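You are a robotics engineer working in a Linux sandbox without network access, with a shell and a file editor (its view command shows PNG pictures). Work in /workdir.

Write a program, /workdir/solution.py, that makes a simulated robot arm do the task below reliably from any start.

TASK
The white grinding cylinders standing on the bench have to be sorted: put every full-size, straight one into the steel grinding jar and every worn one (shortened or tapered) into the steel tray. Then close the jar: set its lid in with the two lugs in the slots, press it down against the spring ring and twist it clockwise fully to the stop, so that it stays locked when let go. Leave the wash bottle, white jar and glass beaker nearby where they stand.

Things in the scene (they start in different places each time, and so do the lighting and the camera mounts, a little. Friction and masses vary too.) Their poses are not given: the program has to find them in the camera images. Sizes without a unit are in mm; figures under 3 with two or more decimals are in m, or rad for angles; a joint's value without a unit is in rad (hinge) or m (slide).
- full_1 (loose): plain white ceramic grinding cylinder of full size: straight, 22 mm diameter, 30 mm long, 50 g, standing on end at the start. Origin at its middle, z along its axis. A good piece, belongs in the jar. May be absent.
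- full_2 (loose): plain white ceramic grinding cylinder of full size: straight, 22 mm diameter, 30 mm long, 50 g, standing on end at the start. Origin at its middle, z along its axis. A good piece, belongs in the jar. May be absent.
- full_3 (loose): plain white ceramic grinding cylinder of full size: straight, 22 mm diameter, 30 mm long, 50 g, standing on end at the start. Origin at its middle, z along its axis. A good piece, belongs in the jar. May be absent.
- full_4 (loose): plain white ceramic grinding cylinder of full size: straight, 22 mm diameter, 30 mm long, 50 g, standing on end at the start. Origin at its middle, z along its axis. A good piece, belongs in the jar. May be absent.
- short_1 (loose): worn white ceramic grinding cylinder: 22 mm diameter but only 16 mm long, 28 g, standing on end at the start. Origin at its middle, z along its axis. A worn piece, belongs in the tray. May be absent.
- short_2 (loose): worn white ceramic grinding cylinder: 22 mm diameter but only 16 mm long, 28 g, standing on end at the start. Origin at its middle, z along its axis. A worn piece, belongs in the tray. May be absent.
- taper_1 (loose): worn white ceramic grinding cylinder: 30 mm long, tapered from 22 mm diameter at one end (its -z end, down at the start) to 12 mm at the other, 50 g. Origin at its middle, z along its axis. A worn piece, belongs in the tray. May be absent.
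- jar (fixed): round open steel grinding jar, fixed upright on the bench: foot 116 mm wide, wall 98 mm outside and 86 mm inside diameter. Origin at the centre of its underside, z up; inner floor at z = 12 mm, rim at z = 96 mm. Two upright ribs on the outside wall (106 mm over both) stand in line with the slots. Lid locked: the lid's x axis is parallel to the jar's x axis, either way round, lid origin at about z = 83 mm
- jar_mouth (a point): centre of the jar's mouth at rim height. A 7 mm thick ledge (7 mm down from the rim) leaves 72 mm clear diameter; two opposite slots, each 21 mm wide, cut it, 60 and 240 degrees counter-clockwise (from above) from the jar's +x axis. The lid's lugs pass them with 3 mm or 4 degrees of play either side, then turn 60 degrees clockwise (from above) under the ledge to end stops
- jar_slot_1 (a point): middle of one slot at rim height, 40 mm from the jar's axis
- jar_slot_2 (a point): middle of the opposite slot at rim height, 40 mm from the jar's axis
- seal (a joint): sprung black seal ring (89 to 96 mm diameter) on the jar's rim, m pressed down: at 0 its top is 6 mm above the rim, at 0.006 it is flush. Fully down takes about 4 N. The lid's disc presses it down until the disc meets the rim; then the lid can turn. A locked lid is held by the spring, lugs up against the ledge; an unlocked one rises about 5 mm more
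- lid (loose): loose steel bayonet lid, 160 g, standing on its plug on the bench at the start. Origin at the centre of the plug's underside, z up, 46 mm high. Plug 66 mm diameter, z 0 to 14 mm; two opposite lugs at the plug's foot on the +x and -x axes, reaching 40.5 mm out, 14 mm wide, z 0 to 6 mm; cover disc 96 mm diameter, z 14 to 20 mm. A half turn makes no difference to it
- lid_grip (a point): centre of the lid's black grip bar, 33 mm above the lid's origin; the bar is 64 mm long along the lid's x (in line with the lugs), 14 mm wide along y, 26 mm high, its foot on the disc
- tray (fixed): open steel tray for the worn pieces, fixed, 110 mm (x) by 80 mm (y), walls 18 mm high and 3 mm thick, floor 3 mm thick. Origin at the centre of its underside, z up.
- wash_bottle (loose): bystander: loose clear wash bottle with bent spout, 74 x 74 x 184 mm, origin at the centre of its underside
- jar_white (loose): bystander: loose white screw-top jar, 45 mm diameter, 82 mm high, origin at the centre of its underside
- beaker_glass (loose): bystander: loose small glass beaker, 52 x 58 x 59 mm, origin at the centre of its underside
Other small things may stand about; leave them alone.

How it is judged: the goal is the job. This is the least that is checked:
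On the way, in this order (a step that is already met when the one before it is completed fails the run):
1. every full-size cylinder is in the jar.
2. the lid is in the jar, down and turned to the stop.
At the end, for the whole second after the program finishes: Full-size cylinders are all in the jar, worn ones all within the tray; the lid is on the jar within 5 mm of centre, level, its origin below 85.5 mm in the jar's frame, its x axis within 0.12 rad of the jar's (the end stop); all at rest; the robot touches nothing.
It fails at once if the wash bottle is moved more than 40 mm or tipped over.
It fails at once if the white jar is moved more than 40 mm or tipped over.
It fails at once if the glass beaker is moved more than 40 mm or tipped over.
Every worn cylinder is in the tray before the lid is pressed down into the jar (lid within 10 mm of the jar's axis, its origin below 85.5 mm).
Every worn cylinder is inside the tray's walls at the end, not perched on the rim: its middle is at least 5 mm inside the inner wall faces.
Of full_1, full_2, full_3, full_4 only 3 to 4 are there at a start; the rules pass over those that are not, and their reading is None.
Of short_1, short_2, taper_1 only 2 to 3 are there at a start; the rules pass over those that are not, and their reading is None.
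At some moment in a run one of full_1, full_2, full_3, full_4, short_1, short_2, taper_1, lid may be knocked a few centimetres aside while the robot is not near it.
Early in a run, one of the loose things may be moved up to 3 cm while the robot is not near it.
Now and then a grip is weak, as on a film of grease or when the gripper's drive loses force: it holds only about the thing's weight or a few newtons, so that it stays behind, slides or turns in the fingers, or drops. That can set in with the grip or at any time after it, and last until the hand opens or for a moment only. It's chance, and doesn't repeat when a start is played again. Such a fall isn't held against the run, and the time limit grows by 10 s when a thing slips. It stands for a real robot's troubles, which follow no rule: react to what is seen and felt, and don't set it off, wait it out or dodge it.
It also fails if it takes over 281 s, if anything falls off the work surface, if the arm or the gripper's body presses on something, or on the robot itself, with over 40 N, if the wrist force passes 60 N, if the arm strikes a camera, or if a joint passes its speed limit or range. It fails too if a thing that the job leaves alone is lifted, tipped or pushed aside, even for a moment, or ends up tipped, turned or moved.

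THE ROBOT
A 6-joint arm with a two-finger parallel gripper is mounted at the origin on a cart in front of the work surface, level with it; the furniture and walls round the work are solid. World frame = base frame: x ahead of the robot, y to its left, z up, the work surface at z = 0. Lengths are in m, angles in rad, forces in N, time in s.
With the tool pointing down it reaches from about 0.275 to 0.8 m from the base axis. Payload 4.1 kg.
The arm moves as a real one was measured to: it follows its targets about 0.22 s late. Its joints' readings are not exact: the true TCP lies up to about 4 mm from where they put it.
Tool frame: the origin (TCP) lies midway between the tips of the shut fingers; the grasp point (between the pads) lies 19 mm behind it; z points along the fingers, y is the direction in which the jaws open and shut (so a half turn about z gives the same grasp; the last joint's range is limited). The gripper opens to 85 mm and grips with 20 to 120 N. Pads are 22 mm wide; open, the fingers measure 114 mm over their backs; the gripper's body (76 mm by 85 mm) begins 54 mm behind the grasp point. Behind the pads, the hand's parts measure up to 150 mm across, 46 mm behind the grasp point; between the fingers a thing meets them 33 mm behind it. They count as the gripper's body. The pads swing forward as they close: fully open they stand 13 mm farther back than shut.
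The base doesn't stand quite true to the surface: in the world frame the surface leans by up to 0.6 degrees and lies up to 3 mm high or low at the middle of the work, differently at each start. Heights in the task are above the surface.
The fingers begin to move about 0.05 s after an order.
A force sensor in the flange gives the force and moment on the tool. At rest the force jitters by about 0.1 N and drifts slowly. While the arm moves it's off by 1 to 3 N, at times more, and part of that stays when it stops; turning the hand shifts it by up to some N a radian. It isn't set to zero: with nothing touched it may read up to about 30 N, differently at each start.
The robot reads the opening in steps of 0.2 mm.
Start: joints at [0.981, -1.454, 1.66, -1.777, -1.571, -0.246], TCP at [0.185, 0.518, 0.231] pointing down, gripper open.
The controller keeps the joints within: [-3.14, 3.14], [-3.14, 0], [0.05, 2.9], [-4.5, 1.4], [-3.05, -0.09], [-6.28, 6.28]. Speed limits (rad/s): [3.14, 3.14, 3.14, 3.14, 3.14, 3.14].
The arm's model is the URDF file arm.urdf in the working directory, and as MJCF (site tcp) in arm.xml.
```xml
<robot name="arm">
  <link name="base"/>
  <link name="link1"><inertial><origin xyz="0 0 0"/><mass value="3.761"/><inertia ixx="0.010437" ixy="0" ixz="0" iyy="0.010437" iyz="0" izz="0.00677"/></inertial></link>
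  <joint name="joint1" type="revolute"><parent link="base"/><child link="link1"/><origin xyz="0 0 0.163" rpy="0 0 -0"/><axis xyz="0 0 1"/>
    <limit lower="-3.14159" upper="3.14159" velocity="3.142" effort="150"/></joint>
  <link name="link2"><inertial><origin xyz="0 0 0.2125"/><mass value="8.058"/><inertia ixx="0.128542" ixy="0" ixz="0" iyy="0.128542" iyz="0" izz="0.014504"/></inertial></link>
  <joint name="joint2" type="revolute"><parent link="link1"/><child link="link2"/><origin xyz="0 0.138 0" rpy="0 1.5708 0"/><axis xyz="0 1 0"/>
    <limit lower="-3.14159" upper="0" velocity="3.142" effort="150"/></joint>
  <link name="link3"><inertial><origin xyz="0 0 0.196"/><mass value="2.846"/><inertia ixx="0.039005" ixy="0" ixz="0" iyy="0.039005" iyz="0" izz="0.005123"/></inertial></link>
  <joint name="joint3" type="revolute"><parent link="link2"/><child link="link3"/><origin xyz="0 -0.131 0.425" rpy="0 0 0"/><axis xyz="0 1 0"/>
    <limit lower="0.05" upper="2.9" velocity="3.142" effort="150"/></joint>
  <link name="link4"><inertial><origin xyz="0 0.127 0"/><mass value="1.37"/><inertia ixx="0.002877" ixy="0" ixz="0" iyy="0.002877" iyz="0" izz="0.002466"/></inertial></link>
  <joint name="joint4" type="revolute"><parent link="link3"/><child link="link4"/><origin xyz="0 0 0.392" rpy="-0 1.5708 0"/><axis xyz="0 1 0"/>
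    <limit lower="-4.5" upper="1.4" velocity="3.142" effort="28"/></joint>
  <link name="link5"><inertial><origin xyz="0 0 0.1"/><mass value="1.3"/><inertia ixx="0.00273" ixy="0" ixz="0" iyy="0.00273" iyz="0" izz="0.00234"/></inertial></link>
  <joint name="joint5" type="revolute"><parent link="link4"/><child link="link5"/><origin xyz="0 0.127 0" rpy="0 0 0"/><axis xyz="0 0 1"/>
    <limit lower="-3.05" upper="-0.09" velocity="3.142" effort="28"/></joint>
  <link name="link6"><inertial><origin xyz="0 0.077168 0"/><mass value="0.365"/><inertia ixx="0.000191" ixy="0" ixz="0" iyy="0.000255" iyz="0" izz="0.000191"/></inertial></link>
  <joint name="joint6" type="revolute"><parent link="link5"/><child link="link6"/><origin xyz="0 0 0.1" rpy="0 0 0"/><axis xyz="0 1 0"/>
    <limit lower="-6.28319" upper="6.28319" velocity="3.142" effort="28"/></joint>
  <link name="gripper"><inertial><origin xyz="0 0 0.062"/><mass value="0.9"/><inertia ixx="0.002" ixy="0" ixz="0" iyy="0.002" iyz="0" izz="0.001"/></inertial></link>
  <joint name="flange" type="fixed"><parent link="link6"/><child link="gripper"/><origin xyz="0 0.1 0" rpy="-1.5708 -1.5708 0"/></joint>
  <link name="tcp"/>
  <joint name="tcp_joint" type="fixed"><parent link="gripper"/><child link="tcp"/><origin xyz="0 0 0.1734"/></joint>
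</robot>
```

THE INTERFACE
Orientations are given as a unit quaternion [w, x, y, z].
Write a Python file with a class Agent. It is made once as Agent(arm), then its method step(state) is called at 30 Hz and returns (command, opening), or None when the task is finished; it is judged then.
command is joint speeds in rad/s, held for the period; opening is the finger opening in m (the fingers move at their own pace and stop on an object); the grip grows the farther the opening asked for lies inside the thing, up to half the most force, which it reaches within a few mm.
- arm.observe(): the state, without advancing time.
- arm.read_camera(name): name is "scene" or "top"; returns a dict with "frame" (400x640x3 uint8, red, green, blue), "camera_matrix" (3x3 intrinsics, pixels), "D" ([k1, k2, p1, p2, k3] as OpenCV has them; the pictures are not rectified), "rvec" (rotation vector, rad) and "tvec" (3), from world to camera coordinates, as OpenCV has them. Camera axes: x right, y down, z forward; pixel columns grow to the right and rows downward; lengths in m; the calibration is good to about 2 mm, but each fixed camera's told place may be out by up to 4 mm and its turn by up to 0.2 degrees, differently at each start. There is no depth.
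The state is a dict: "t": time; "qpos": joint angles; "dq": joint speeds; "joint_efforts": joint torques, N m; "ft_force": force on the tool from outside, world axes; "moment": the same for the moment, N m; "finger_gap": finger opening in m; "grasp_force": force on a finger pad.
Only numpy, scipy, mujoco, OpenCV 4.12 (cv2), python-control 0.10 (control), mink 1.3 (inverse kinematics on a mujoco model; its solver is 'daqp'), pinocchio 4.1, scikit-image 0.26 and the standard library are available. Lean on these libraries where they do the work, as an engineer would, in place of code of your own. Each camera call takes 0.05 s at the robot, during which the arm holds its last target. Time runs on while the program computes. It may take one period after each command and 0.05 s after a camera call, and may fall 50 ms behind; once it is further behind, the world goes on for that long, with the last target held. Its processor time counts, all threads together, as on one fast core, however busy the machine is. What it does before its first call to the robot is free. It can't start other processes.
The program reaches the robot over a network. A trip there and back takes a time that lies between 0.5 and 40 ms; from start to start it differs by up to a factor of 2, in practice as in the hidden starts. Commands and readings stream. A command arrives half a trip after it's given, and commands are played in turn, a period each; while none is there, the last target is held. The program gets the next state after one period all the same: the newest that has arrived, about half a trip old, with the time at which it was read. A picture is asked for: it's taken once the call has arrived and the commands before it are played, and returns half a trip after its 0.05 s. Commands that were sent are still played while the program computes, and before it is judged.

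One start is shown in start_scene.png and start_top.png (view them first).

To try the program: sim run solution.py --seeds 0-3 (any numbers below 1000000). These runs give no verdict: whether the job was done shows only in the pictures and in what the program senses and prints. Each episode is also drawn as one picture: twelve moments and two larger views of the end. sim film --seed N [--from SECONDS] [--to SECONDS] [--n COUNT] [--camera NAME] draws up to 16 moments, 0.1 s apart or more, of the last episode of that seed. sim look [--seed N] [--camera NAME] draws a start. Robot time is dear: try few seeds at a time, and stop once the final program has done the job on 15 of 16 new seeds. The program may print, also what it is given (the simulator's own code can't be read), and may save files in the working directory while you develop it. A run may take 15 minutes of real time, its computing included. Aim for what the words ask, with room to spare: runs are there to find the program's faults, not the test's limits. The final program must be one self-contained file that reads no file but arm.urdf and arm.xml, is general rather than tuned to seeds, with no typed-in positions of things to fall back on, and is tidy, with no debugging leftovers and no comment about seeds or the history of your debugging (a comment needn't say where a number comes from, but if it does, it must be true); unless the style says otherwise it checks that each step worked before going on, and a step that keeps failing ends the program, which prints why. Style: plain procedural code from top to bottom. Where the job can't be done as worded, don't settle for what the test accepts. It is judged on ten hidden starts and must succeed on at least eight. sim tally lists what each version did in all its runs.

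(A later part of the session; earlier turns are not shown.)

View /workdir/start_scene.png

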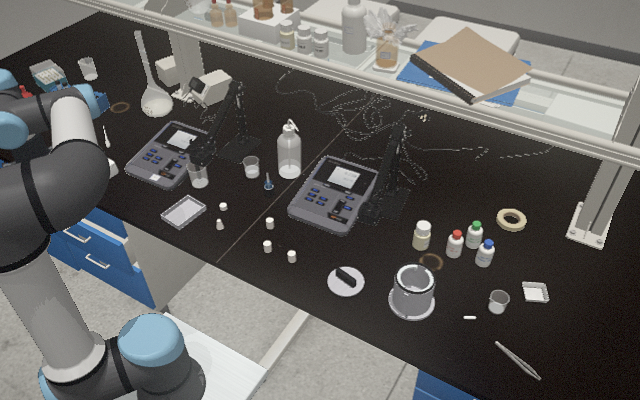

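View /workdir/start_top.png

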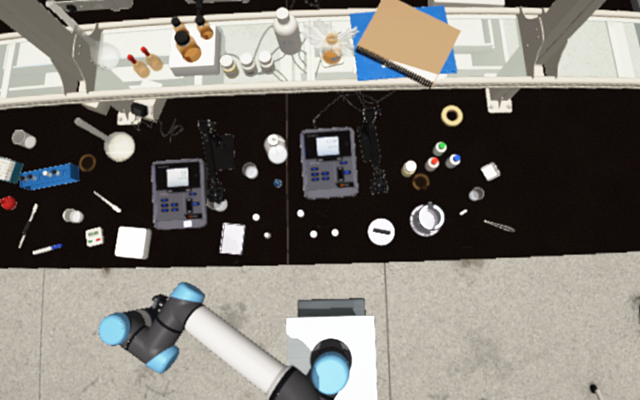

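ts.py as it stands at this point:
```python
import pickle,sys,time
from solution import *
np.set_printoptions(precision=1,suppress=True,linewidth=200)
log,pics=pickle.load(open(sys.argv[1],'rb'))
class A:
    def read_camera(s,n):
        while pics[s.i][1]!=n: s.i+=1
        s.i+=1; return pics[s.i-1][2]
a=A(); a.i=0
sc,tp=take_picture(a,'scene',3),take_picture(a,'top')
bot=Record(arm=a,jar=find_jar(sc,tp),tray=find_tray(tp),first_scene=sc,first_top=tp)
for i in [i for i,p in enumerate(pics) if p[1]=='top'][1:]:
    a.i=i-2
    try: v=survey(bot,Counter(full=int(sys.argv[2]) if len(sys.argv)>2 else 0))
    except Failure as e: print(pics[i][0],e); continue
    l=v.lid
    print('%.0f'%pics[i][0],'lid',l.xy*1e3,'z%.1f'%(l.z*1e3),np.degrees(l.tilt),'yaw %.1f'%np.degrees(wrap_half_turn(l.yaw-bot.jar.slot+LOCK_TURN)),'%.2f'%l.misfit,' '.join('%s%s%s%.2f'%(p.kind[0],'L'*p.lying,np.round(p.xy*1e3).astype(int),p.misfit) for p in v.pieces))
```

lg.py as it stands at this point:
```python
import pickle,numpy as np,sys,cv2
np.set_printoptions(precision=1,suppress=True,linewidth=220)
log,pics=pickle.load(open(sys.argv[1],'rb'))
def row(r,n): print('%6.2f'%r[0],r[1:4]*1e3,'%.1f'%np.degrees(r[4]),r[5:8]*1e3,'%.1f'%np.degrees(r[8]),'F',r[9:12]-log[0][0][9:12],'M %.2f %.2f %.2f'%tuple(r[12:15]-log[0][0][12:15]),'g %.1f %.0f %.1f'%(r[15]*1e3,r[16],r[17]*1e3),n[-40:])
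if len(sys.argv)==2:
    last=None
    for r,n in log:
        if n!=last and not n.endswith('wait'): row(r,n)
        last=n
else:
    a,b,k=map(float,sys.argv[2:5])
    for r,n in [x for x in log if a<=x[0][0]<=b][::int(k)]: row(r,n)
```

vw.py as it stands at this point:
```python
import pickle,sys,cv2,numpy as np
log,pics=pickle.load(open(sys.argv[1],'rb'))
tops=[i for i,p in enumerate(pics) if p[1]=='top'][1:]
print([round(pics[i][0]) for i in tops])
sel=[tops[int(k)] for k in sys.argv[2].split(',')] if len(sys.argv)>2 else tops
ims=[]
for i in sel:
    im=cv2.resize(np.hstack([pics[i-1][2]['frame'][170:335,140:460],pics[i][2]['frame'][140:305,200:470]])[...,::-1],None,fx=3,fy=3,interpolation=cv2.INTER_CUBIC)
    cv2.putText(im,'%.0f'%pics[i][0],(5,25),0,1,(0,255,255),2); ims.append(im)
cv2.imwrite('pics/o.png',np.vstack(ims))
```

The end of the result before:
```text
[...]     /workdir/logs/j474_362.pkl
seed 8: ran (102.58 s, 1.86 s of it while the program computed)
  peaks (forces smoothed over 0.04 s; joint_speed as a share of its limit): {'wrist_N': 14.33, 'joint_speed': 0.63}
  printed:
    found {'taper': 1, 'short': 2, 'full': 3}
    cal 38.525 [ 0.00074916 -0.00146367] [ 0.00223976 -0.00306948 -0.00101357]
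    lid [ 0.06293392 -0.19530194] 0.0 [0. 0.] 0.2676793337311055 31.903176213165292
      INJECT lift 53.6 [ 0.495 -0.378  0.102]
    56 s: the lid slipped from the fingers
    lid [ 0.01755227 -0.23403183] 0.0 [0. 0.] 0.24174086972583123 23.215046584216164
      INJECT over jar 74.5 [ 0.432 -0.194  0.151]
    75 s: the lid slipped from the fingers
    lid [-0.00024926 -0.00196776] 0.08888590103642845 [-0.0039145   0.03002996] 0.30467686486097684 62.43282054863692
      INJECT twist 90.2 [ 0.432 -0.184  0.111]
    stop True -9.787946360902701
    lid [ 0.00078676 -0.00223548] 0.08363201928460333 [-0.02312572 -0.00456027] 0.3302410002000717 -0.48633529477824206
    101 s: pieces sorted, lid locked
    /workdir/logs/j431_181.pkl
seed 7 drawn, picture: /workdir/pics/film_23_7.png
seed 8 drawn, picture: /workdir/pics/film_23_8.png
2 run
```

```bash
cd /workdir; python3 ts.py logs/j460_373.pkl; python3 ts.py logs/j441_198.pkl;  python3 lg.py logs/j460_373.pkl 70.5 75 3 | cut -c1-170; python3 lg.py logs/j460_373.pkl 85 89 4 | cut -c1-170;python3 lg.py logs/j460_373.pkl 98 104 5 | cut -c1-170; python3 vw.py logs/j460_373.pkl 1,2,3,4,5
```

View /workdir/pics/o.png

```text
0 lid [ 446.6 -183.9] z0.0 [0. 0.] yaw -83.5 0.25 t[529 174]0.26 s[527 254]0.16 s[455  59]0.17 f[521 105]0.15 f[463 221]0.17 f[464 -22]0.17 f[451 148]0.21
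63 lid [ 446.6 -183.9] z0.0 [0. 0.] yaw -83.5 0.25 f[521 105]0.15 f[464 -22]0.17 f[463 221]0.20 f[451 148]0.20 f[525 251]0.25 tL[509 228]0.16
78 lid [ 446.6 -183.9] z0.0 [0. 0.] yaw -83.5 0.25 f[521 105]0.15 f[464 -22]0.17 f[451 148]0.21 f[463 221]0.22 s[527 254]0.32 tL[508 226]0.16
92 lid [ 446.6 -183.9] z0.0 [0. 0.] yaw -83.5 0.25 f[521 105]0.15 f[465 -22]0.17 f[451 148]0.21 tL[508 223]0.17 s[527 254]0.34 f[463 221]0.28
138 lid [ 446.6 -183.9] z0.0 [0. 0.] yaw -83.5 0.25 f[463 221]0.17 f[521 105]0.15 fL[ 548 -300]0.17 f[451 148]0.20
164 lid [ 446.6 -183.9] z0.0 [0. 0.] yaw -83.5 0.25 fL[507 -32]0.19 f[463 221]0.17 f[451 148]0.20
209 lid [ 446.6 -183.9] z0.0 [0. 0.] yaw -83.5 0.25 
0 lid [ 502.1 -372.3] z0.0 [0. 0.] yaw -14.2 0.22 t[528 269]0.16 f[458 218]0.15 f[452  61]0.14 f[541 179]0.14 s[467 -25]0.15 s[532 101]0.15 f[450 134]0.20
48 lid [ 502.1 -372.3] z0.0 [0. 0.] yaw -14.2 0.22 t[528 269]0.16 f[464 195]0.13 f[458 218]0.15 f[452  61]0.13 f[541 179]0.14 s[413 222]0.14 s[532 101]0.15
99 lid [ 502.1 -372.3] z0.0 [0. 0.] yaw -14.2 0.22 f[464 195]0.13 f[458 218]0.15 f[541 179]0.14 fL[ 546 -127]0.15
123 lid [ 502.1 -372.3] z0.0 [0. 0.] yaw -14.1 0.22 f[464 195]0.13 fL[511  62]0.16 f[458 218]0.15
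168 lid [ 502.1 -372.3] z0.0 [0. 0.] yaw -14.2 0.22 
 70.50 [509.9 222.8  31.5] -62.5 [509.9 222.8  33.5] -62.5 F [ 2.6 -2.8  0.5] M -0.27 -0.02 -0.97 g 46.0 0 46.0 sort_pieces/pick_piece/feel
 70.60 [509.9 222.8  30.7] -62.5 [509.8 222.8  32.7] -62.5 F [ 2.5 -2.7  0.4] M -0.29 -0.02 -0.95 g 46.0 0 46.0 sort_pieces/pick_piece/feel
 70.70 [509.9 222.8  29.9] -62.5 [509.9 222.8  31.9] -62.5 F [ 2.3 -2.9  0.3] M -0.27 -0.01 -0.94 g 46.0 0 46.0 sort_pieces/pick_piece/feel
 70.80 [509.9 222.8  29.1] -62.5 [509.8 222.8  31.1] -62.5 F [ 2.6 -2.6 -0.2] M -0.28 -0.02 -0.96 g 46.0 0 46.0 sort_pieces/pick_piece/feel
 70.90 [509.9 222.8  28.3] -62.5 [509.9 222.8  30.3] -62.5 F [ 2.4 -2.6  0.3] M -0.27 -0.02 -0.96 g 46.0 0 46.0 sort_pieces/pick_piece/feel
 71.00 [509.9 222.8  27.5] -62.5 [509.9 222.8  29.5] -62.5 F [ 2.5 -2.6  0.2] M -0.29 -0.02 -0.95 g 46.0 0 46.0 sort_pieces/pick_piece/feel
 71.10 [509.9 222.8  26.7] -62.5 [509.9 222.8  28.7] -62.5 F [ 1.8 -3.  -0.1] M -0.30 0.03 -0.96 g 46.0 0 46.0 sort_pieces/pick_piece/feel
 71.20 [509.9 222.8  25.9] -62.5 [509.8 222.8  27.9] -62.5 F [ 2.1 -2.9 -0.2] M -0.30 0.01 -0.95 g 46.0 0 46.0 sort_pieces/pick_piece/feel
 71.30 [509.9 222.8  25.1] -62.5 [509.8 222.8  27.1] -62.5 F [ 2.5 -2.9 -0.4] M -0.32 0.01 -0.96 g 46.0 0 46.0 sort_pieces/pick_piece/feel
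 71.40 [509.9 222.8  24.3] -62.5 [509.9 222.8  26.3] -62.5 F [ 2.5 -2.9 -0.2] M -0.31 0.01 -0.96 g 46.0 0 46.0 sort_pieces/pick_piece/feel
 71.50 [509.9 222.8  23.5] -62.5 [509.9 222.8  25.5] -62.5 F [ 2.6 -2.8 -0.2] M -0.30 -0.01 -0.97 g 46.0 0 46.0 sort_pieces/pick_piece/feel
 71.60 [509.9 222.8  22.7] -62.5 [509.9 222.8  24.7] -62.5 F [ 2.8 -3.  -0.5] M -0.32 -0.01 -0.98 g 46.0 0 46.0 sort_pieces/pick_piece/feel
 71.70 [509.9 222.8  21.9] -62.5 [509.8 222.8  23.9] -62.5 F [ 2.8 -3.  -0.2] M -0.30 -0.03 -0.96 g 46.0 0 46.0 sort_pieces/pick_piece/feel
 71.80 [509.9 222.8  21.1] -62.5 [509.9 222.8  23.1] -62.5 F [ 2.8 -3.2  0.4] M -0.28 -0.03 -0.97 g 46.0 0 46.0 sort_pieces/pick_piece/feel
 71.90 [509.9 222.8  20.3] -62.5 [509.8 222.8  22.3] -62.5 F [ 3.2 -3.   0.2] M -0.29 -0.04 -0.96 g 46.0 0 46.0 sort_pieces/pick_piece/feel
 72.00 [509.9 222.8  19.5] -62.5 [509.8 222.8  21.5] -62.5 F [ 2.9 -2.9  0.1] M -0.29 -0.02 -0.96 g 46.0 0 46.0 sort_pieces/pick_piece/feel
 72.10 [509.9 222.8  18.7] -62.5 [509.8 222.8  20.7] -62.5 F [ 2.6 -3.1  0.3] M -0.29 -0.02 -0.95 g 46.0 0 46.0 sort_pieces/pick_piece/feel
 72.20 [509.9 222.8  17.9] -62.5 [509.9 222.8  19.9] -62.5 F [ 2.8 -3.1  0.2] M -0.30 -0.04 -0.97 g 46.0 0 46.0 sort_pieces/pick_piece/feel
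 72.30 [509.9 222.8  17.1] -62.5 [509.8 222.8  19.1] -62.5 F [ 2.7 -3.1  0.5] M -0.32 -0.02 -0.96 g 46.0 0 46.0 sort_pieces/pick_piece/feel
 72.40 [509.9 222.8  16.3] -62.5 [509.9 222.8  18.3] -62.5 F [ 3.  -3.   0.6] M -0.27 -0.04 -0.99 g 46.0 0 46.0 sort_pieces/pick_piece/feel
 72.50 [509.9 222.8  15.5] -62.5 [509.9 222.8  17.5] -62.5 F [ 2.7 -3.2  0.6] M -0.28 -0.04 -0.96 g 46.0 0 46.0 sort_pieces/pick_piece/feel
 72.60 [509.9 222.8  14.7] -62.5 [509.9 222.8  16.7] -62.5 F [ 2.5 -2.9  0.2] M -0.28 -0.01 -0.96 g 46.0 0 46.0 sort_pieces/pick_piece/feel
 72.70 [509.9 222.8  13.9] -62.5 [509.9 222.8  15.9] -62.5 F [ 2.5 -2.9  0.2] M -0.28 -0.01 -0.97 g 46.0 0 46.0 sort_pieces/pick_piece/feel
 72.80 [509.9 222.8  17.4] -62.5 [510.  222.8  15.3] -62.5 F [ 1.2 -4.4  6.2] M -0.50 0.24 -0.95 g 46.0 3 46.0 ort_pieces/pick_piece/feel/back_off/wait
 72.90 [509.9 222.8  17.4] -62.5 [510.1 222.8  15.5] -62.5 F [ 1.8 -3.2  2.3] M -0.34 0.11 -0.95 g 46.0 1 46.0 ort_pieces/pick_piece/feel/back_off/wait
 73.00 [509.9 222.8  17.4] -62.5 [509.9 222.8  16.3] -62.5 F [ 2.4 -3.1  0.1] M -0.32 -0.00 -0.95 g 46.0 0 46.0 ort_pieces/pick_piece/feel/back_off/wait
 73.10 [509.9 222.8  17.4] -62.5 [509.9 222.8  16.9] -62.5 F [ 2.6 -3.1 -0.2] M -0.31 -0.01 -0.96 g 46.0 0 46.0 sort_pieces/pick_piece/grip/set_jaws
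 73.20 [509.9 222.8  17.4] -62.5 [509.9 222.8  17.2] -62.5 F [ 2.6 -3.3 -0.1] M -0.33 -0.01 -0.95 g 45.4 0 39.0 sort_pieces/pick_piece/grip/set_jaws
 73.30 [509.9 222.8  17.4] -62.5 [509.9 222.8  17.3] -62.5 F [ 2.6 -3.2 -0.1] M -0.33 -0.00 -0.97 g 38.6 0 32.1 sort_pieces/pick_piece/grip/set_jaws
 73.40 [509.9 222.8  17.4] -62.5 [509.9 222.8  17.4] -62.5 F [ 2.5 -3.3 -0. ] M -0.32 -0.01 -0.98 g 31.8 0 25.1 sort_pieces/pick_piece/grip/set_jaws
 73.50 [509.9 222.8  17.4] -62.5 [509.9 222.8  17.4] -62.5 F [ 2.7 -3.3 -0.1] M -0.33 -0.02 -0.97 g 24.8 0 18.2 sort_pieces/pick_piece/grip/set_jaws
 73.60 [509.9 222.8  17.4] -62.5 [509.9 222.8  17.4] -62.5 F [ 2.8 -3.1 -0.2] M -0.31 -0.01 -0.97 g 17.8 0 11.3 sort_pieces/pick_piece/grip/set_jaws
 73.70 [509.9 222.8  17.4] -62.5 [510.1 222.8  17.5] -62.5 F [ 1.7 -2.7  7.3] M -0.30 0.21 -0.97 g 11.6 30 4.3 sort_pieces/pick_piece/grip/set_jaws
 73.80 [509.9 222.8  17.4] -62.5 [510.2 222.8  17.7] -62.5 F [ 1.9 -3.6  4.4] M -0.52 0.15 -0.95 g 10.1 42 2.0 ort_pieces/pick_piece/grip/set_jaws/wait
 73.90 [509.9 222.8  17.4] -62.5 [510.1 222.8  17.7] -62.5 F [ 1.9 -3.5  4.3] M -0.51 0.15 -0.98 g 10.1 42 2.0 ort_pieces/pick_piece/grip/set_jaws/wait
 74.00 [509.9 222.8  17.4] -62.5 [510.2 222.8  17.7] -62.5 F [ 1.8 -3.4  4.5] M -0.53 0.15 -0.97 g 10.1 42 2.0 ort_pieces/pick_piece/grip/set_jaws/wait
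 74.10 [509.9 222.8  19.1] -62.5 [510.1 222.8  17.7] -62.5 F [ 1.9 -3.6  4.2] M -0.51 0.15 -0.98 g 10.1 42 2.0 sort_pieces/put_in_tray/carry
 74.20 [509.9 222.8  26.9] -62.5 [510.1 222.8  17.9] -62.5 F [ 3.1 -3.5  1. ] M -0.43 -0.09 -0.98 g 10.1 41 2.0 sort_pieces/put_in_tray/carry
 74.30 [509.9 222.8  38.6] -62.5 [510.5 223.2  20.6] -62.5 F [ 1.6 -0.9  9.4] M 0.23 0.28 -0.97 g 2.7 4 2.0 sort_pieces/put_in_tray/carry
 74.40 [509.9 222.8  48.3] -62.5 [509.9 222.8  25.7] -62.5 F [ 2.6 -2.8 -0.6] M -0.30 0.01 -0.95 g 1.9 0 2.0 sort_pieces/put_in_tray/carry
 74.50 [509.9 222.8  51.8] -62.5 [509.9 222.8  34.5] -62.5 F [ 2.3 -2.6 -0.8] M -0.30 -0.01 -0.95 g 1.9 0 2.0 sort_pieces/put_in_tray/carry
 74.60 [509.9 222.8  52.6] -62.5 [510.1 222.8  42.8] -62.5 F [ 2.4 -2.9  0.5] M -0.26 -0.01 -0.95 g 1.9 0 2.0 sort_pieces/recover/park/rise/move
 74.70 [509.9 222.8  61.1] -62.5 [510.1 222.8  47.9] -62.5 F [ 2.2 -2.9 -0.4] M -0.30 0.02 -0.94 g 1.9 0 2.0 sort_pieces/recover/park/rise/move
 74.80 [509.9 222.8  81.5] -62.5 [509.9 222.8  51.9] -62.5 F [ 2.8 -2.8 -0.9] M -0.28 0.00 -0.98 g 1.9 0 2.0 sort_pieces/recover/park/rise/move
 74.90 [509.9 222.8 110.7] -62.5 [509.8 222.8  60.4] -62.5 F [ 2.8 -2.7 -0.9] M -0.28 -0.00 -0.95 g 1.9 0 2.0 sort_pieces/recover/park/rise/move
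 75.00 [509.9 222.8 141.1] -62.5 [510.1 222.8  76.8] -62.5 F [ 2.8 -2.  -1.1] M -0.29 0.04 -0.95 g 1.9 0 2.0 sort_pieces/recover/park/rise/move
 85.02 [508.9 220.2  27.2] -57.7 [508.9 220.2  29.2] -57.7 F [ 2.6 -2.8  0.6] M -0.29 -0.04 -0.94 g 46.0 0 46.0 sort_pieces/pick_piece/feel
 85.15 [508.9 220.2  26.1] -57.7 [508.9 220.1  28.1] -57.7 F [ 2.8 -3.2  0.6] M -0.28 -0.04 -0.93 g 46.0 0 46.0 sort_pieces/pick_piece/feel
 85.28 [508.9 220.2  25.1] -57.7 [508.9 220.1  27. ] -57.7 F [ 3.  -2.8  0.7] M -0.27 -0.06 -0.94 g 46.0 0 46.0 sort_pieces/pick_piece/feel
 85.42 [508.9 220.2  24. ] -57.7 [508.9 220.1  26. ] -57.7 F [ 2.9 -3.   0.3] M -0.26 -0.03 -0.93 g 46.0 0 46.0 sort_pieces/pick_piece/feel
 85.55 [508.9 220.2  22.9] -57.7 [508.9 220.1  24.9] -57.7 F [ 2.8 -2.8  0.3] M -0.28 -0.03 -0.92 g 46.0 0 46.0 sort_pieces/pick_piece/feel
 85.68 [508.9 220.2  21.9] -57.7 [508.9 220.2  23.9] -57.7 F [ 2.8 -2.7  0.3] M -0.27 -0.05 -0.93 g 46.0 0 46.0 sort_pieces/pick_piece/feel
 85.82 [508.9 220.2  20.8] -57.7 [508.9 220.2  22.8] -57.7 F [ 2.5 -2.6  0.4] M -0.24 -0.04 -0.91 g 46.0 0 46.0 sort_pieces/pick_piece/feel
 85.95 [508.9 220.2  19.8] -57.7 [508.9 220.2  21.7] -57.7 F [ 2.8 -2.7  0.3] M -0.28 -0.03 -0.93 g 46.0 0 46.0 sort_pieces/pick_piece/feel
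 86.08 [508.9 220.2  18.7] -57.7 [508.9 220.1  20.7] -57.7 F [ 2.8 -2.7  0.5] M -0.26 -0.04 -0.94 g 46.0 0 46.0 sort_pieces/pick_piece/feel
 86.22 [508.9 220.2  17.6] -57.7 [508.9 220.2  19.6] -57.7 F [ 2.8 -2.8  0.4] M -0.27 -0.04 -0.93 g 46.0 0 46.0 sort_pieces/pick_piece/feel
 86.35 [508.9 220.2  16.6] -57.7 [508.9 220.2  18.6] -57.7 F [ 2.7 -2.6  0.3] M -0.26 -0.03 -0.92 g 46.0 0 46.0 sort_pieces/pick_piece/feel
 86.48 [508.9 220.2  15.5] -57.7 [508.9 220.2  17.5] -57.7 F [ 2.8 -2.9  0.2] M -0.29 -0.04 -0.91 g 46.0 0 46.0 sort_pieces/pick_piece/feel
 86.62 [508.9 220.2  14.4] -57.7 [508.9 220.1  16.4] -57.7 F [ 2.9 -2.4  0.1] M -0.29 -0.04 -0.93 g 46.0 0 46.0 sort_pieces/pick_piece/feel
 86.75 [508.9 220.2  13.4] -57.7 [508.9 220.2  15.4] -57.7 F [ 2.3 -3.3  2.7] M -0.33 0.03 -0.92 g 46.0 1 46.0 sort_pieces/pick_piece/feel
 86.88 [509.  220.2  17.2] -57.7 [509.2 220.1  15. ] -57.7 F [ 0.9 -4.1  7. ] M -0.45 0.29 -0.89 g 46.0 4 46.0 ort_pieces/pick_piece/feel/back_off/wait
 87.02 [509.  220.2  17.2] -57.7 [509.  220.1  16.1] -57.7 F [ 2.9 -2.9  0. ] M -0.29 -0.05 -0.93 g 46.0 0 46.0 ort_pieces/pick_piece/feel/back_off/wait
 87.15 [509.  220.2  17.2] -57.7 [509.  220.2  16.8] -57.7 F [ 2.9 -2.7  0.1] M -0.30 -0.05 -0.93 g 46.0 0 43.7 sort_pieces/pick_piece/grip/set_jaws
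 87.28 [509.  220.2  17.2] -57.7 [509.  220.1  17.1] -57.7 F [ 3.1 -2.8  0. ] M -0.30 -0.04 -0.93 g 40.9 0 34.4 sort_pieces/pick_piece/grip/set_jaws
 87.42 [509.  220.2  17.2] -57.7 [509.  220.1  17.2] -57.7 F [ 3.  -3.  -0.2] M -0.29 -0.03 -0.93 g 31.8 0 25.1 sort_pieces/pick_piece/grip/set_jaws
 87.55 [509.  220.2  17.2] -57.7 [509.  220.1  17.2] -57.7 F [ 3.1 -2.9 -0.3] M -0.28 -0.07 -0.94 g 22.5 0 15.9 sort_pieces/pick_piece/grip/set_jaws
 87.68 [509.  220.2  17.2] -57.7 [509.1 220.1  17.3] -57.7 F [ 2.7 -3.   1.1] M -0.34 -0.05 -0.94 g 13.6 21 6.6 sort_pieces/pick_piece/grip/set_jaws
 87.82 [509.  220.2  17.2] -57.7 [509.4 220.2  17.7] -57.7 F [ 2.4 -3.   5.9] M -0.40 -0.01 -0.91 g 9.7 43 2.0 ort_pieces/pick_piece/grip/set_jaws/wait
 87.95 [509.  220.2  17.2] -57.7 [509.4 220.2  17.7] -57.7 F [ 2.5 -2.9  5.8] M -0.40 -0.02 -0.92 g 9.7 43 2.0 ort_pieces/pick_piece/grip/set_jaws/wait
 88.08 [509.  220.2  17.8] -57.7 [509.4 220.2  17.7] -57.7 F [ 2.4 -2.9  5.9] M -0.38 -0.01 -0.92 g 9.7 43 2.0 sort_pieces/put_in_tray/carry
 88.22 [509.  220.2  26.7] -57.7 [509.4 220.2  18. ] -57.7 F [-0.2 -3.2  9.8] M -0.44 0.64 -0.92 g 8.9 44 2.0 sort_pieces/put_in_tray/carry
 88.35 [509.  220.2  42.3] -57.7 [509.3 220.3  21.8] -57.7 F [ 2.7 -2.8 -0.5] M -0.31 0.01 -0.92 g 1.9 0 2.0 sort_pieces/put_in_tray/carry
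 88.48 [509.  220.2  51.3] -57.7 [509.  220.2  31.3] -57.7 F [ 2.4 -2.  -0.3] M -0.27 0.00 -0.89 g 1.9 0 2.0 sort_pieces/put_in_tray/carry
 88.62 [509.  220.2  52.6] -57.7 [509.2 220.2  42.7] -57.7 F [ 3.2 -2.7  0.3] M -0.28 -0.03 -0.94 g 1.9 0 2.0 sort_pieces/recover/park/rise/move
 88.75 [509.  220.2  66.6] -57.7 [509.1 220.2  49.1] -57.7 F [ 3.  -2.7 -0.6] M -0.30 -0.06 -0.93 g 1.9 0 2.0 sort_pieces/recover/park/rise/move
 88.88 [509.  220.2 100.4] -57.7 [508.9 220.1  56.7] -57.7 F [ 2.5 -2.7 -1. ] M -0.28 -0.00 -0.91 g 1.9 0 2.0 sort_pieces/recover/park/rise/move
 98.00 [508.3 217.2  41.3] -52.8 [508.3 217.2  43.3] -52.8 F [ 2.1 -2.5  0.4] M -0.26 -0.01 -0.86 g 34.0 0 34.0 sort_pieces/pick_piece/feel
 98.17 [508.3 217.2  40. ] -52.8 [508.3 217.2  41.9] -52.8 F [ 2.5 -2.9  0.2] M -0.30 -0.01 -0.87 g 34.0 0 34.0 sort_pieces/pick_piece/feel
 98.33 [508.3 217.2  38.6] -52.8 [508.3 217.2  40.6] -52.8 F [ 2.3 -2.7  0.2] M -0.27 -0.03 -0.88 g 34.0 0 34.0 sort_pieces/pick_piece/feel
 98.50 [508.3 217.2  37.3] -52.8 [508.4 217.2  39.3] -52.8 F [ 2.5 -2.4 -0.1] M -0.25 -0.03 -0.88 g 34.0 0 34.0 sort_pieces/pick_piece/feel
 98.67 [508.3 217.2  36. ] -52.8 [508.4 217.2  38. ] -52.8 F [ 2.6 -2.6  0.2] M -0.27 -0.04 -0.88 g 34.0 0 34.0 sort_pieces/pick_piece/feel
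 98.83 [508.3 217.2  34.6] -52.8 [508.4 217.2  36.6] -52.8 F [ 2.8 -2.5  0.2] M -0.26 -0.04 -0.87 g 34.0 0 34.0 sort_pieces/pick_piece/feel
 99.00 [508.3 217.2  33.3] -52.8 [508.3 217.2  35.3] -52.8 F [ 2.4 -2.6  0.5] M -0.29 -0.04 -0.88 g 34.0 0 34.0 sort_pieces/pick_piece/feel
 99.17 [508.3 217.2  32. ] -52.8 [508.3 217.2  34. ] -52.8 F [ 2.7 -2.5  0.1] M -0.28 -0.03 -0.85 g 34.0 0 34.0 sort_pieces/pick_piece/feel
 99.33 [508.3 217.2  30.6] -52.8 [508.3 217.2  32.6] -52.8 F [ 2.7 -2.5  0.4] M -0.25 -0.04 -0.87 g 34.0 0 34.0 sort_pieces/pick_piece/feel
 99.50 [508.3 217.2  29.3] -52.8 [508.4 217.2  31.3] -52.8 F [ 3.  -2.7  0.3] M -0.27 -0.04 -0.88 g 34.0 0 34.0 sort_pieces/pick_piece/feel
 99.67 [508.3 217.2  28. ] -52.8 [508.4 217.2  30. ] -52.8 F [ 2.9 -2.4 -0.1] M -0.26 -0.06 -0.89 g 34.0 0 34.0 sort_pieces/pick_piece/feel
 99.83 [508.3 217.2  26.6] -52.8 [508.3 217.1  28.6] -52.8 F [ 2.8 -2.2  0.1] M -0.24 -0.04 -0.86 g 34.0 0 34.0 sort_pieces/pick_piece/feel
100.00 [508.3 217.2  25.3] -52.8 [508.3 217.2  27.3] -52.8 F [ 2.8 -2.6  0.5] M -0.25 -0.06 -0.89 g 34.0 0 34.0 sort_pieces/pick_piece/feel
100.17 [508.3 217.2  24. ] -52.8 [508.3 217.2  26. ] -52.8 F [ 3.1 -2.6  0.3] M -0.24 -0.08 -0.90 g 34.0 0 34.0 sort_pieces/pick_piece/feel
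100.33 [508.3 217.2  22.7] -52.8 [508.3 217.2  24.6] -52.8 F [ 2.7 -2.7  0.1] M -0.28 -0.03 -0.88 g 34.0 0 34.0 sort_pieces/pick_piece/feel
100.50 [508.3 217.2  21.3] -52.8 [508.3 217.2  23.3] -52.8 F [ 2.6 -2.6  0.4] M -0.25 -0.03 -0.87 g 34.0 0 34.0 sort_pieces/pick_piece/feel
100.67 [508.3 217.2  20. ] -52.8 [508.3 217.2  22. ] -52.8 F [ 2.6 -2.5  0.4] M -0.27 -0.04 -0.89 g 34.0 0 34.0 sort_pieces/pick_piece/feel
100.83 [508.3 217.2  18.7] -52.8 [508.4 217.2  20.6] -52.8 F [ 2.2 -2.8  0.4] M -0.27 -0.01 -0.85 g 34.0 0 34.0 sort_pieces/pick_piece/feel
101.00 [508.3 217.2  17.3] -52.8 [508.4 217.2  19.3] -52.8 F [ 2.3 -3.1  0.2] M -0.31 -0.00 -0.86 g 34.0 0 34.0 sort_pieces/pick_piece/feel
101.17 [508.3 217.2  16. ] -52.8 [508.4 217.2  18. ] -52.8 F [ 2.2 -2.9 -0.1] M -0.30 0.01 -0.86 g 34.0 0 34.0 sort_pieces/pick_piece/feel
101.33 [508.3 217.2  14.7] -52.8 [508.4 217.2  16.7] -52.8 F [ 2.7 -2.7 -0.2] M -0.29 -0.03 -0.87 g 34.0 0 34.0 sort_pieces/pick_piece/feel
101.50 [508.3 217.2  13.3] -52.8 [508.3 217.2  15.3] -52.8 F [ 2.5 -2.8  0. ] M -0.29 -0.02 -0.88 g 34.0 0 34.0 sort_pieces/pick_piece/feel
101.67 [508.3 217.2  12. ] -52.8 [508.3 217.2  14. ] -52.8 F [ 2.6 -3.1  0.2] M -0.30 -0.02 -0.86 g 34.0 0 34.0 sort_pieces/pick_piece/feel
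101.83 [508.3 217.2  10.7] -52.8 [508.3 217.2  12.6] -52.8 F [ 2.2 -2.9  0.2] M -0.29 -0.01 -0.87 g 34.0 0 34.0 sort_pieces/pick_piece/feel
102.00 [508.3 217.2   9.3] -52.8 [508.3 217.2  11.3] -52.8 F [ 2.3 -2.8  0.2] M -0.30 -0.01 -0.85 g 34.0 0 34.0 sort_pieces/pick_piece/feel
102.17 [508.3 217.2   8. ] -52.8 [508.3 217.1  10. ] -52.8 F [ 2.5 -3.1 -0.1] M -0.33 -0.03 -0.87 g 34.0 0 34.0 sort_pieces/pick_piece/feel
102.33 [508.3 217.2   6.7] -52.8 [508.4 217.1   8.7] -52.8 F [ 2.5 -2.9  0.2] M -0.33 -0.02 -0.87 g 34.0 0 34.0 sort_pieces/pick_piece/feel
102.50 [508.3 217.2   5.3] -52.8 [508.4 217.2   7.3] -52.8 F [ 2.6 -2.7  0.1] M -0.32 -0.02 -0.88 g 34.0 0 34.0 sort_pieces/pick_piece/feel
102.67 [508.3 217.2   4.8] -52.8 [508.4 217.1   6. ] -52.8 F [ 2.5 -2.6  0.4] M -0.31 -0.04 -0.86 g 34.0 0 34.0 sort_pieces/pick_piece/feel
102.83 [508.3 217.2   4.8] -52.8 [508.3 217.2   5.1] -52.8 F [ 2.5 -2.7  0.1] M -0.29 -0.03 -0.87 g 34.0 0 34.0 sort_pieces/pick_piece/feel
103.00 [508.3 217.2   4.8] -52.8 [508.3 217.2   4.9] -52.8 F [ 2.6 -2.8  0. ] M -0.30 -0.04 -0.86 g 33.4 0 27.1 sort_pieces/pick_piece/grip/set_jaws
103.17 [508.3 217.2   4.8] -52.8 [508.4 217.2   4.8] -52.8 F [ 2.3 -2.5  0. ] M -0.25 -0.03 -0.87 g 22.1 0 15.7 sort_pieces/pick_piece/grip/set_jaws
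103.33 [508.3 217.2   4.8] -52.8 [508.6 217.3   5.1] -52.8 F [ 2.2 -2.3  3.3] M -0.22 0.02 -0.87 g 17.1 57 4.3 sort_pieces/pick_piece/grip/set_jaws
103.50 [508.3 217.2   4.8] -52.8 [508.6 217.2   5. ] -52.8 F [ 2.  -2.4  3.4] M -0.22 0.01 -0.87 g 17.1 57 2.0 ort_pieces/pick_piece/grip/set_jaws/wait
103.67 [508.3 217.2   4.9] -52.8 [508.5 217.2   5. ] -52.8 F [ 2.1 -2.5  3.4] M -0.23 0.01 -0.87 g 17.1 57 2.0 sort_pieces/put_in_tray/carry
103.83 [508.3 217.2  13.5] -52.8 [508.4 217.2   5.2] -52.8 F [ 2.3 -2.5  0. ] M -0.25 -0.06 -0.87 g 17.1 57 2.0 sort_pieces/put_in_tray/carry
104.00 [508.3 217.2  35.2] -52.8 [508.2 217.1  10.1] -52.8 F [ 2.4 -3.3 -1.5] M -0.32 -0.01 -0.85 g 17.1 57 2.0 sort_pieces/put_in_tray/carry
[0, 63, 78, 92, 138, 164, 209]
```

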